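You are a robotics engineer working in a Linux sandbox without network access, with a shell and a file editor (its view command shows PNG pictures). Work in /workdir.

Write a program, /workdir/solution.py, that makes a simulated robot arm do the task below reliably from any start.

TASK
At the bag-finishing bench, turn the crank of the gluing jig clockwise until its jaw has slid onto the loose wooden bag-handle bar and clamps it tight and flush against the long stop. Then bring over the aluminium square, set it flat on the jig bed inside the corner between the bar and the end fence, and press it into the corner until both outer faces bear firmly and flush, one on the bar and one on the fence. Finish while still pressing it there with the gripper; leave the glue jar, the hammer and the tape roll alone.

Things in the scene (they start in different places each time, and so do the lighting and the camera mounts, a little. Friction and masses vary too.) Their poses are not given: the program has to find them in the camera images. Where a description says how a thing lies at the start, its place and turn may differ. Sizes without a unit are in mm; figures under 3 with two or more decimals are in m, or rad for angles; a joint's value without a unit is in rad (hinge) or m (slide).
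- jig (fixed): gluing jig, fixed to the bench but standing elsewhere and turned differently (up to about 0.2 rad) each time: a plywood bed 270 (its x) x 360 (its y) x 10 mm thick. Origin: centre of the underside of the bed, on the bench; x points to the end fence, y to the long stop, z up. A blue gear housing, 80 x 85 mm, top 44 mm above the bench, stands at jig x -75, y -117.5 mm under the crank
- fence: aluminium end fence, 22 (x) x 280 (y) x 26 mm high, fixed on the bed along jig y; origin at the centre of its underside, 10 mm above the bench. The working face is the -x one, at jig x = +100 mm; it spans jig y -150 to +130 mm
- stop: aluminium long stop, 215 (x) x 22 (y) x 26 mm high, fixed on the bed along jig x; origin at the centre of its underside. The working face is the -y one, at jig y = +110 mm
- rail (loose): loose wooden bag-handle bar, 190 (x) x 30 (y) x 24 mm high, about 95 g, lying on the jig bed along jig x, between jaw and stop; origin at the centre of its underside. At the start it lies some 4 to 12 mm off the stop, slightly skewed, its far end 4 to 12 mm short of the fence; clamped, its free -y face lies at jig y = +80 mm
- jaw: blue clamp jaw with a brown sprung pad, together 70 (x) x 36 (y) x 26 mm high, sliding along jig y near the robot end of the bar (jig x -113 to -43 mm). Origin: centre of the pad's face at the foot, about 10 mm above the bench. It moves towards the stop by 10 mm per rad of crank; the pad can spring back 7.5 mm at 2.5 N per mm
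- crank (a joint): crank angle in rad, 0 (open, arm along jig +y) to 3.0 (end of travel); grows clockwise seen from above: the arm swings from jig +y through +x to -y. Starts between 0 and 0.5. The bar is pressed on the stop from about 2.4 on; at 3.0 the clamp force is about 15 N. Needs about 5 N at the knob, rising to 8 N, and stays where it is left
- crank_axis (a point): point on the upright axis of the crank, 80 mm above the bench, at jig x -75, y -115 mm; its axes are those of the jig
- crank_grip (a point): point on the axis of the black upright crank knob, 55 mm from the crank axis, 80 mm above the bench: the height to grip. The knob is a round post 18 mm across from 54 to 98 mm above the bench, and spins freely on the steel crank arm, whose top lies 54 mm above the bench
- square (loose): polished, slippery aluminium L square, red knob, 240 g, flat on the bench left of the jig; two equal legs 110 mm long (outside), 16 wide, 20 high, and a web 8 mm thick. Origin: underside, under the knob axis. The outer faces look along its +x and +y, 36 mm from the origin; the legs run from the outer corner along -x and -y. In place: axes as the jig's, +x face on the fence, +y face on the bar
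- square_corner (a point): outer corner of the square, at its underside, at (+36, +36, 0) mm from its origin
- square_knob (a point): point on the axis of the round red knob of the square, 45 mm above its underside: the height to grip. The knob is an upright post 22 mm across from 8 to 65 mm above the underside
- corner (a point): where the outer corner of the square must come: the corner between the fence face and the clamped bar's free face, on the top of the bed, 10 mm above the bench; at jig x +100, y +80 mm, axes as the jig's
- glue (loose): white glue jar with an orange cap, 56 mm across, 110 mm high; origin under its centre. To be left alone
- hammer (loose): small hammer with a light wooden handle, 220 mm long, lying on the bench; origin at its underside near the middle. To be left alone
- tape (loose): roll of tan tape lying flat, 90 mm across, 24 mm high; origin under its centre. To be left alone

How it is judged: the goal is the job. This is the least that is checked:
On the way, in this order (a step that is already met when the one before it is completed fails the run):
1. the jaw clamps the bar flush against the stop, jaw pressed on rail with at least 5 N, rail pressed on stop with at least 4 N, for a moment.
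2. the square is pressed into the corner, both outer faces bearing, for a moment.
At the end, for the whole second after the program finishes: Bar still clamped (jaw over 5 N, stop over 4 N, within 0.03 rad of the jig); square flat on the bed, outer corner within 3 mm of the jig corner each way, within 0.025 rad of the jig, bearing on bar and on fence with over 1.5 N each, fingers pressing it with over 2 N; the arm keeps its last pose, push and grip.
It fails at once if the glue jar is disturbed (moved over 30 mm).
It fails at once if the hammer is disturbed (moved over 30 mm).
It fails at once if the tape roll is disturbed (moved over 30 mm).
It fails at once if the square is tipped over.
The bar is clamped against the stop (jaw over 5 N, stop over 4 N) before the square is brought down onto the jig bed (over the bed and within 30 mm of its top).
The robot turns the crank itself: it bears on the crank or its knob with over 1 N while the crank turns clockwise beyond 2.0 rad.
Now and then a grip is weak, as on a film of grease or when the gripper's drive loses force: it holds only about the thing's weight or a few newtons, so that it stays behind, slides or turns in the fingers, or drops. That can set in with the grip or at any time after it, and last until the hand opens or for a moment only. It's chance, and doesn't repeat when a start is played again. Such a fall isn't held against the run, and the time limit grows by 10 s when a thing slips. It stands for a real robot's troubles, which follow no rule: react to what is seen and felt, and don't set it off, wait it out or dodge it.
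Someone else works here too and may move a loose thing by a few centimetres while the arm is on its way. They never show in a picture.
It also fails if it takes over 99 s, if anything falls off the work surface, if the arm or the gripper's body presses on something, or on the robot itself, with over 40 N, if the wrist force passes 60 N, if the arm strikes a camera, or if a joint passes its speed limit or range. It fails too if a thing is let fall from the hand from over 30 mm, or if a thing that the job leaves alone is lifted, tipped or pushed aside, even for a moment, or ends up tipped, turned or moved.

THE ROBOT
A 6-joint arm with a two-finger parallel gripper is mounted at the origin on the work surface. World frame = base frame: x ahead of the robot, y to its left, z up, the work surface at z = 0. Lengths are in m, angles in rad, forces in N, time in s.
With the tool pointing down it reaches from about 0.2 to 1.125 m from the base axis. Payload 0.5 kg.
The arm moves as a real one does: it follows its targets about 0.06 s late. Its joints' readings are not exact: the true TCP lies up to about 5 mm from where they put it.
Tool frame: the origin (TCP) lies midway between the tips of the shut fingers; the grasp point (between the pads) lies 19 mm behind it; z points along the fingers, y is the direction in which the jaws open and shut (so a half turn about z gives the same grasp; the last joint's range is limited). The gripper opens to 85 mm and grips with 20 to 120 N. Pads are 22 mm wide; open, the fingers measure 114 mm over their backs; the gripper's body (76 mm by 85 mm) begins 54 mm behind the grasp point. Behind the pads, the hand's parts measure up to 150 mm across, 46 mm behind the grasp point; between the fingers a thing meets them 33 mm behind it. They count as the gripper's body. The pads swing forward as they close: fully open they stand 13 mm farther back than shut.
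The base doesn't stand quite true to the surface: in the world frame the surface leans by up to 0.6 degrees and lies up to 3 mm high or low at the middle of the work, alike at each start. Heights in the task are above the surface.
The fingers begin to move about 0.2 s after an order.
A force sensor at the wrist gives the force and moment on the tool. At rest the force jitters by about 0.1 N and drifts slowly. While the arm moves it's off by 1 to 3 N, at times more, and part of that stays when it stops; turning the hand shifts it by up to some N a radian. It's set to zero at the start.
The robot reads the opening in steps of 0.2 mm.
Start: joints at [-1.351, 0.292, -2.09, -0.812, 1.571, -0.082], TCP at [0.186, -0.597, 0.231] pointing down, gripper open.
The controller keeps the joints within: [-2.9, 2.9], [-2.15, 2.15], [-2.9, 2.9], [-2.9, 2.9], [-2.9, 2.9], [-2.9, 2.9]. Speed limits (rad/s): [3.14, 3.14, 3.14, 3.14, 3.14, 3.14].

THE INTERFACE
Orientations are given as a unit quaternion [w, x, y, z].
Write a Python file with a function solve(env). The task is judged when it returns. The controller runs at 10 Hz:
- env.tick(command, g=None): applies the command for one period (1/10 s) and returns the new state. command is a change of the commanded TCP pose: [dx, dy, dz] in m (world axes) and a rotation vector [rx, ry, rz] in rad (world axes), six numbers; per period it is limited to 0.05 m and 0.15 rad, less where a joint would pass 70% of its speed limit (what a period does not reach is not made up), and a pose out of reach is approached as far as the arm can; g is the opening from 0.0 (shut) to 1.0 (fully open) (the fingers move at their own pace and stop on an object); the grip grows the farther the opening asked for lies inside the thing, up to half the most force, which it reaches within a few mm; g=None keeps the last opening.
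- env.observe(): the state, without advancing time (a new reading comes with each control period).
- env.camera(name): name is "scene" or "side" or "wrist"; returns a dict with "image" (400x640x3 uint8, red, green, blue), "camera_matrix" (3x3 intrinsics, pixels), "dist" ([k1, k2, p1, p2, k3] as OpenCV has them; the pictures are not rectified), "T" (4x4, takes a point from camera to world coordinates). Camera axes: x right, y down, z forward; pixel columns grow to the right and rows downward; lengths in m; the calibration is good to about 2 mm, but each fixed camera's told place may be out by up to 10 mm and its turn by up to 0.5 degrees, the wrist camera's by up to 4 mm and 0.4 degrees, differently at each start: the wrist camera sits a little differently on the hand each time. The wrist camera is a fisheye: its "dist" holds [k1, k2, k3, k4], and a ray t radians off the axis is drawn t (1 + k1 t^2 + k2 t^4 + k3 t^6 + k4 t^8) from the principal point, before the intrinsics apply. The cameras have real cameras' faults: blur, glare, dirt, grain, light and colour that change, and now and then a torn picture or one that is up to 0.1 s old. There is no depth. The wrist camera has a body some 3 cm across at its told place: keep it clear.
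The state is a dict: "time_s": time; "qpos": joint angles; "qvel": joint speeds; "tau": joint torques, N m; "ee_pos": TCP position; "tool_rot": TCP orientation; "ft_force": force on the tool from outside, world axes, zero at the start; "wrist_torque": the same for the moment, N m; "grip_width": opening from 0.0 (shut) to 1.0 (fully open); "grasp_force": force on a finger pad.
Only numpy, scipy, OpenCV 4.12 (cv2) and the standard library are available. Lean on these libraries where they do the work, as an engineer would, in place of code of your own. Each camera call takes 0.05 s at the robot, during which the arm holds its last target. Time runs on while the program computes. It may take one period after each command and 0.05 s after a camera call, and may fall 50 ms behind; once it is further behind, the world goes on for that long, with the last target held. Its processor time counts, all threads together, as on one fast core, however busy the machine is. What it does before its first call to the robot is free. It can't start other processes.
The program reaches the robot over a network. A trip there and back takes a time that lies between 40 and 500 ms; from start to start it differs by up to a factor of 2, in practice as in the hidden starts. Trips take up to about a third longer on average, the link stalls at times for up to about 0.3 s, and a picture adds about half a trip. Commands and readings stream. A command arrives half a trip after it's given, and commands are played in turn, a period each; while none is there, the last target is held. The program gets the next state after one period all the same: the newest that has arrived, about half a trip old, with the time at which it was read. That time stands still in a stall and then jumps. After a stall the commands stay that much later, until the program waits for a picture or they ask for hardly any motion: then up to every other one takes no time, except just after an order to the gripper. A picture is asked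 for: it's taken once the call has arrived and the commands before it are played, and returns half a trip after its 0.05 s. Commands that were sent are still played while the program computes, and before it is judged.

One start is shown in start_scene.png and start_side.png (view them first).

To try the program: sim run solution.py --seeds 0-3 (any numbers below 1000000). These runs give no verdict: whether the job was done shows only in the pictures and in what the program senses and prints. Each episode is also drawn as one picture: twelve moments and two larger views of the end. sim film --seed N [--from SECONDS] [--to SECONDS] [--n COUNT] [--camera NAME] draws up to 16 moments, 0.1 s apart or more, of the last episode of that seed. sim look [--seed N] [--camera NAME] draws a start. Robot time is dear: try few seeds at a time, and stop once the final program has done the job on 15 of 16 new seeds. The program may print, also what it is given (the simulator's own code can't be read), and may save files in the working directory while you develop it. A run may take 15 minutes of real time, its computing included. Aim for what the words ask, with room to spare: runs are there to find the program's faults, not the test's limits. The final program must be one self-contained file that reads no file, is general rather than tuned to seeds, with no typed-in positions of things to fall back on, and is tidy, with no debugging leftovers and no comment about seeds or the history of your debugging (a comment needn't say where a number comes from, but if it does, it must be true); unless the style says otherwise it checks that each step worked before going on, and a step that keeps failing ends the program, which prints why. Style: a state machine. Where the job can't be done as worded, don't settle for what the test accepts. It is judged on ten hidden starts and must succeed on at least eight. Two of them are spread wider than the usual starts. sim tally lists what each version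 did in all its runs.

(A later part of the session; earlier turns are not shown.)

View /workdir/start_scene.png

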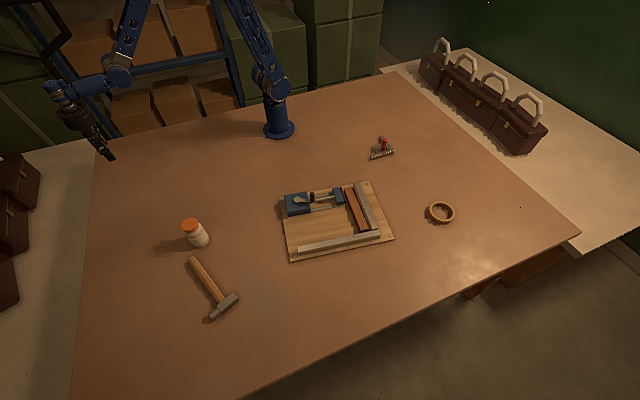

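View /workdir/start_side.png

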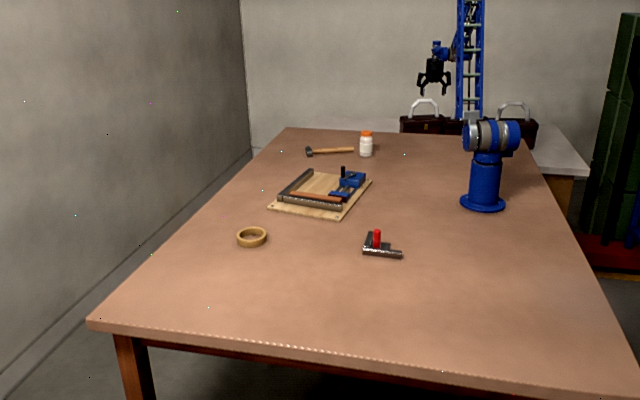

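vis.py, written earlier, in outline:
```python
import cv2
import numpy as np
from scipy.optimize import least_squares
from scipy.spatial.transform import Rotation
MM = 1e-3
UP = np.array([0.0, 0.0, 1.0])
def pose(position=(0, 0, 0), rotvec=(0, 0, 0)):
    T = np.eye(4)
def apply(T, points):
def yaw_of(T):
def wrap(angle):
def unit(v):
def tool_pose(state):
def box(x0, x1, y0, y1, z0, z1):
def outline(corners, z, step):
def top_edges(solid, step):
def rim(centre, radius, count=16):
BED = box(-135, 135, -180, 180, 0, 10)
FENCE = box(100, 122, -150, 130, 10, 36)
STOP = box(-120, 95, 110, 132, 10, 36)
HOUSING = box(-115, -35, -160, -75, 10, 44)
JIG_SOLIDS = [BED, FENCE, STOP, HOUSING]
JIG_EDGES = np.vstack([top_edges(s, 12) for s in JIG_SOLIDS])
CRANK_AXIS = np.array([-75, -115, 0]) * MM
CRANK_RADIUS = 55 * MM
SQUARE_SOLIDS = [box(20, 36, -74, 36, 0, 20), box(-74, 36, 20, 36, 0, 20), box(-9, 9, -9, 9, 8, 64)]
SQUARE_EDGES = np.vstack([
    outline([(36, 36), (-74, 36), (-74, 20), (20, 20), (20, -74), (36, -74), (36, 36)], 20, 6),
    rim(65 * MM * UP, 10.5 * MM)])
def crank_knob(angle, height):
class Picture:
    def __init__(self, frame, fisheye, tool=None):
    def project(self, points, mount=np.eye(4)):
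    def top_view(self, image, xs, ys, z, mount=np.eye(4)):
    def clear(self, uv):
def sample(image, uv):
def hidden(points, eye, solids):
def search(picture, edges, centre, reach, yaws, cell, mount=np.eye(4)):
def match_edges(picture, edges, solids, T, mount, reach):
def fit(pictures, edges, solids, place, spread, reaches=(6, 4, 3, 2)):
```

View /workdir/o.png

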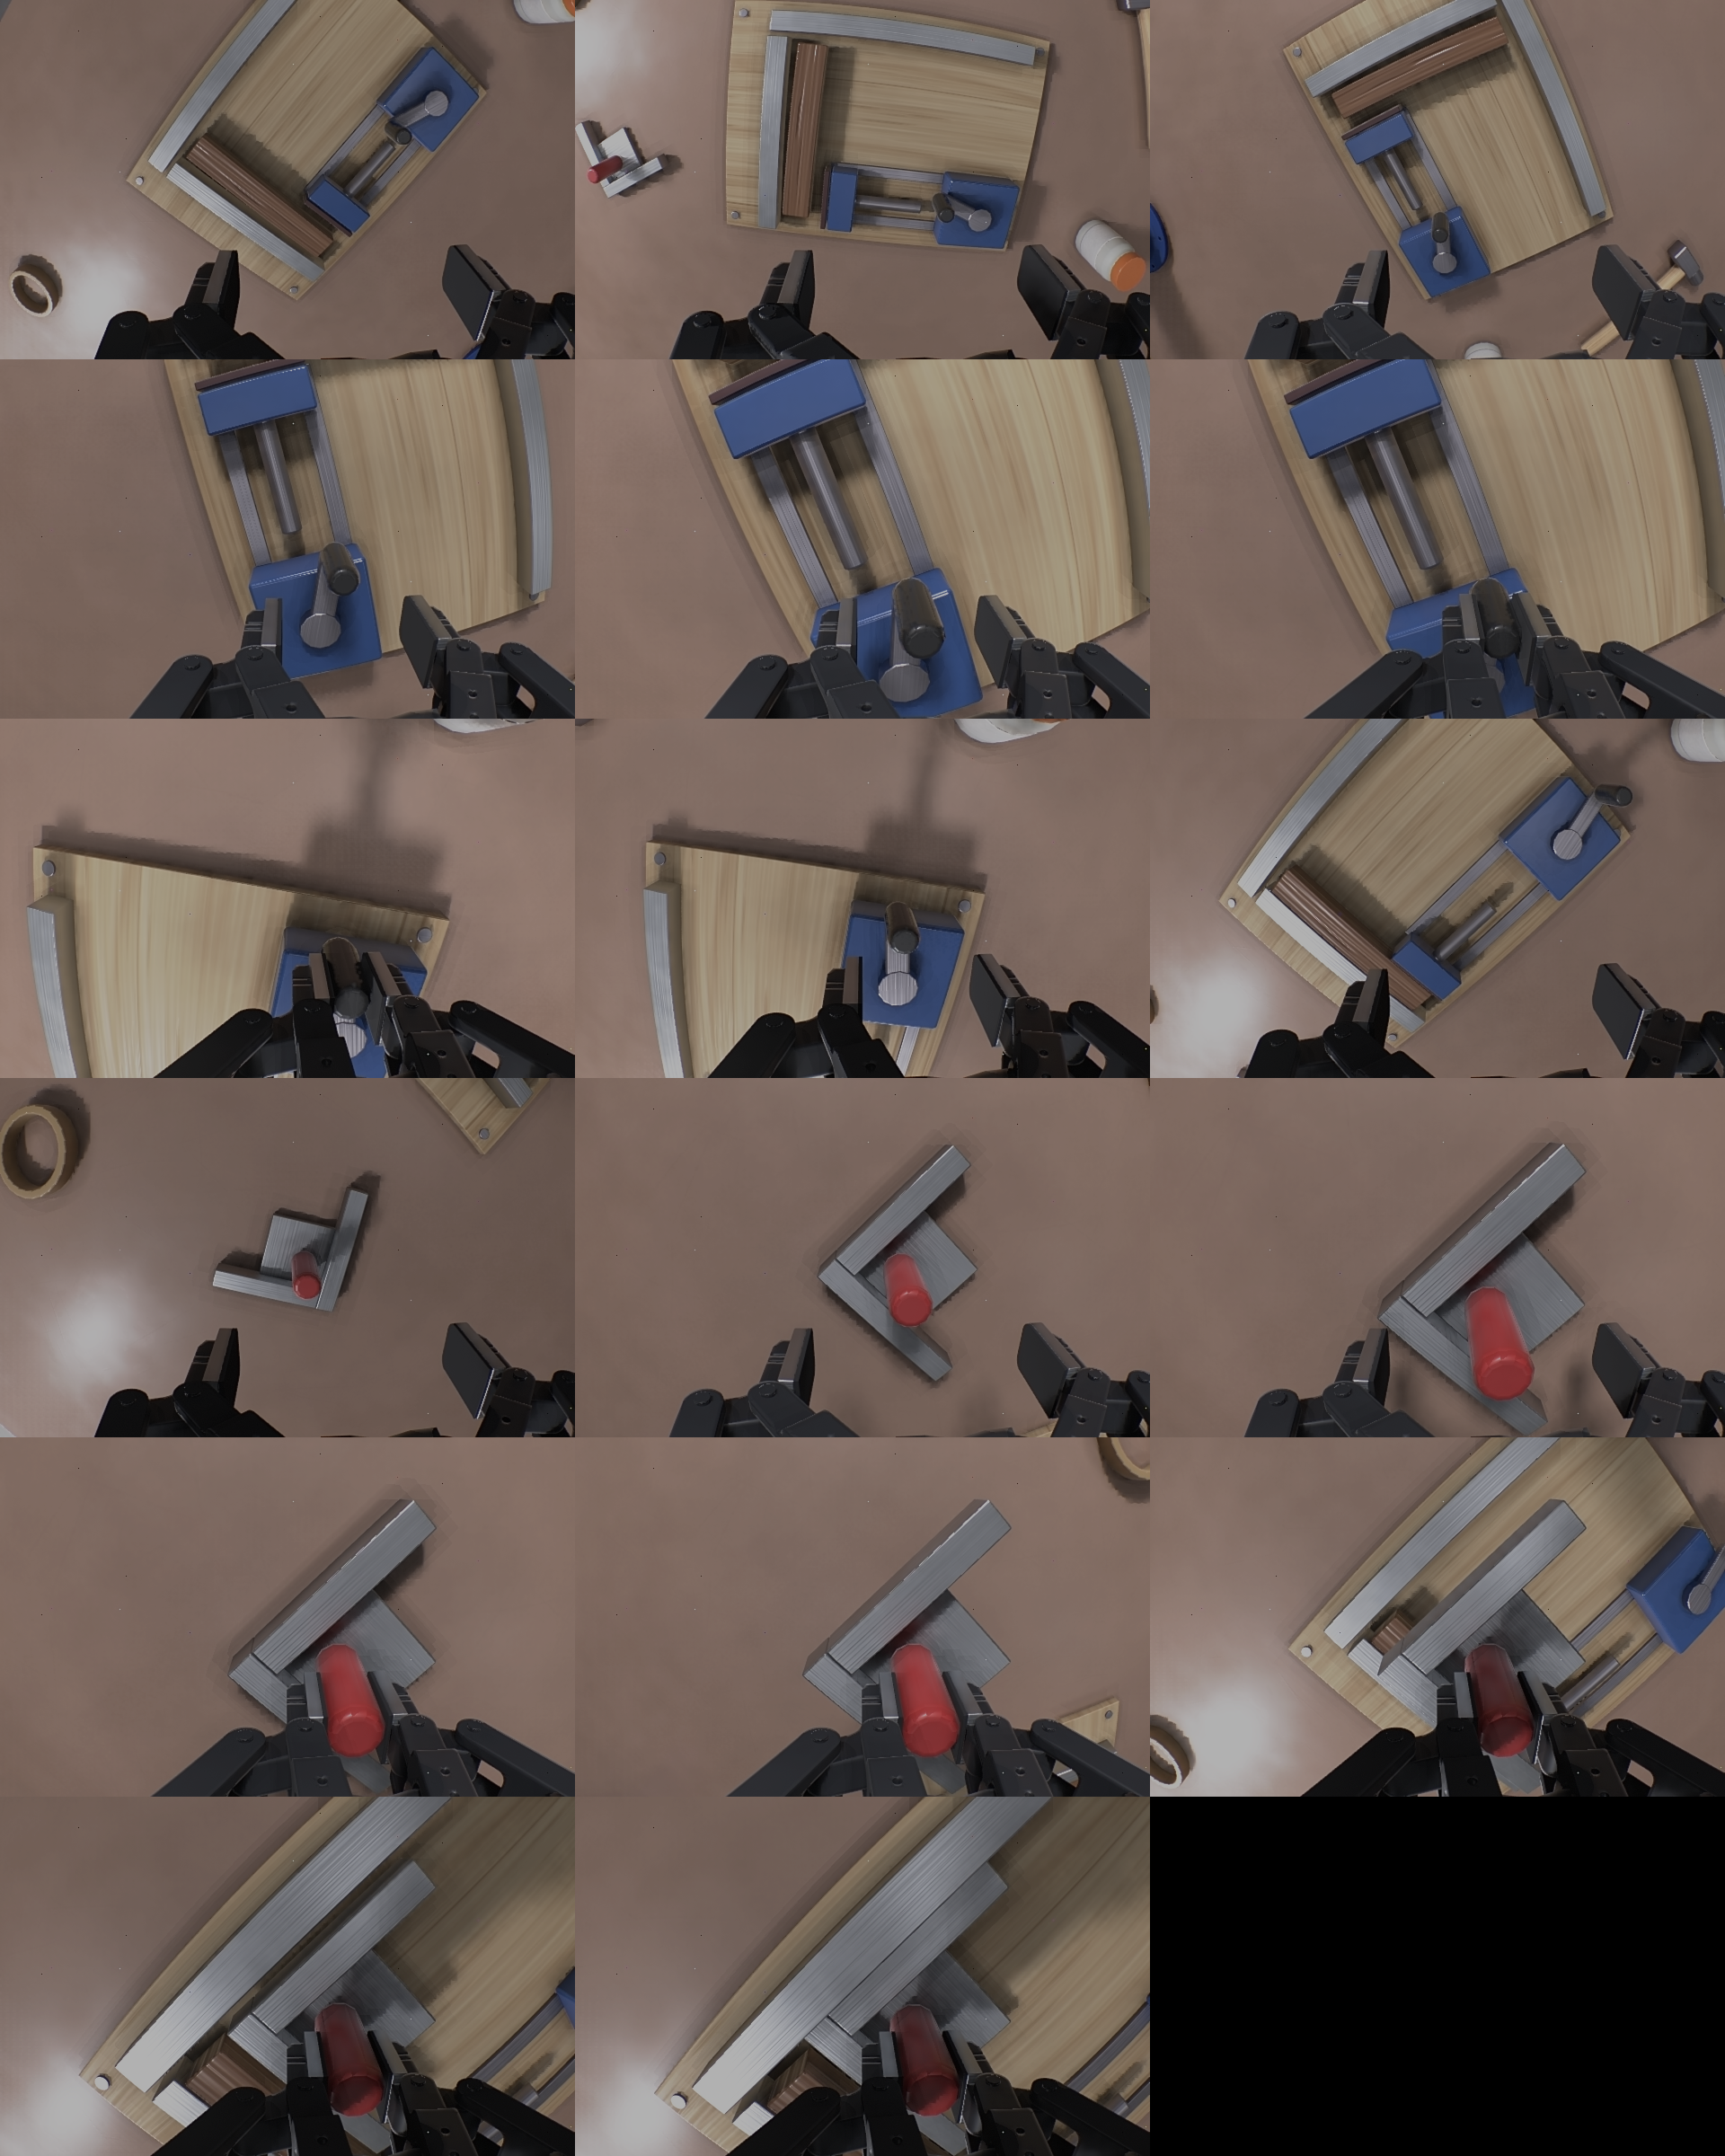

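```bash
cd /workdir; cat > t2.py <<'E'
import pickle,glob,time
from vis import *
np.set_printoptions(precision=2,suppress=True,linewidth=150)
log=pickle.load(open('data/p2_42392.pkl','rb'))[0]
P=[]
for c in log[1:]:
    p=Picture(c,True,tool_pose(c['s'])); p.raw=c['image']; P.append(p)
T,s=search(P[1],JIG_EDGES,np.array([.53,-.09,0]),0.04,np.arange(-.3,.3,.02),0.0025)
sp=np.r_[[.01]*3,[.01]*2,.03,[.003]*3,[.005]*3]
place=lambda x:(T@pose(x[:3],x[3:6]),pose(x[6:9],x[9:]))
x,q=fit(P[:3],JIG_EDGES,JIG_SOLIDS,place,sp,(10,6,4,3,2));J,M=place(x)
Q,s=search(P[10],SQUARE_EDGES,np.array([.437,.28,0]),0.05,np.arange(-np.pi,np.pi,.04),0.002,M)
Q[:3,:3]=J[:3,:3]@pose(rotvec=(yaw_of(Q)-yaw_of(J))*UP)[:3,:3]
pl=lambda x:(Q@pose(x[:3],x[3]*UP),M)
x,q=fit([P[9],P[10]],SQUARE_EDGES,SQUARE_SOLIDS,pl,np.array([.005,.005,.004,.05]));Q=pl(x)[0];print(Q[:3,3],q)
def tv(p,F,cx,cy,z):
    g=np.arange(-80,80,.25)*MM; G=np.stack(np.meshgrid(cx+g,cy+g,[z],indexing='ij'),-1)[:,:,0]
    im=sample(p.raw,p.project(apply(F,G),M)); im=np.clip(im*1.6,0,255).astype('u1')
    im[::40,::4]=(0,255,0); im[::4,::40]=(0,255,0); im[320,:]=im[:,320]=(255,255,0); return im
ims=[tv(P[10],Q,0,0,.008),tv(P[10],Q,0,0,.020),tv(P[10],Q,0,0,.065),tv(P[7],J,-.075,-.115,.054),tv(P[7],J,-.075,-.115,.098),tv(P[8],J,-.04,.06,.035)]
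cv2.imwrite('o.png',np.vstack([np.hstack(ims[:3]),np.hstack(ims[3:])])[...,::-1])
E
python3 t2.py
```

View /workdir/o.png

```text
[0.44 0.28 0.  ] 0.6890243902439024
```

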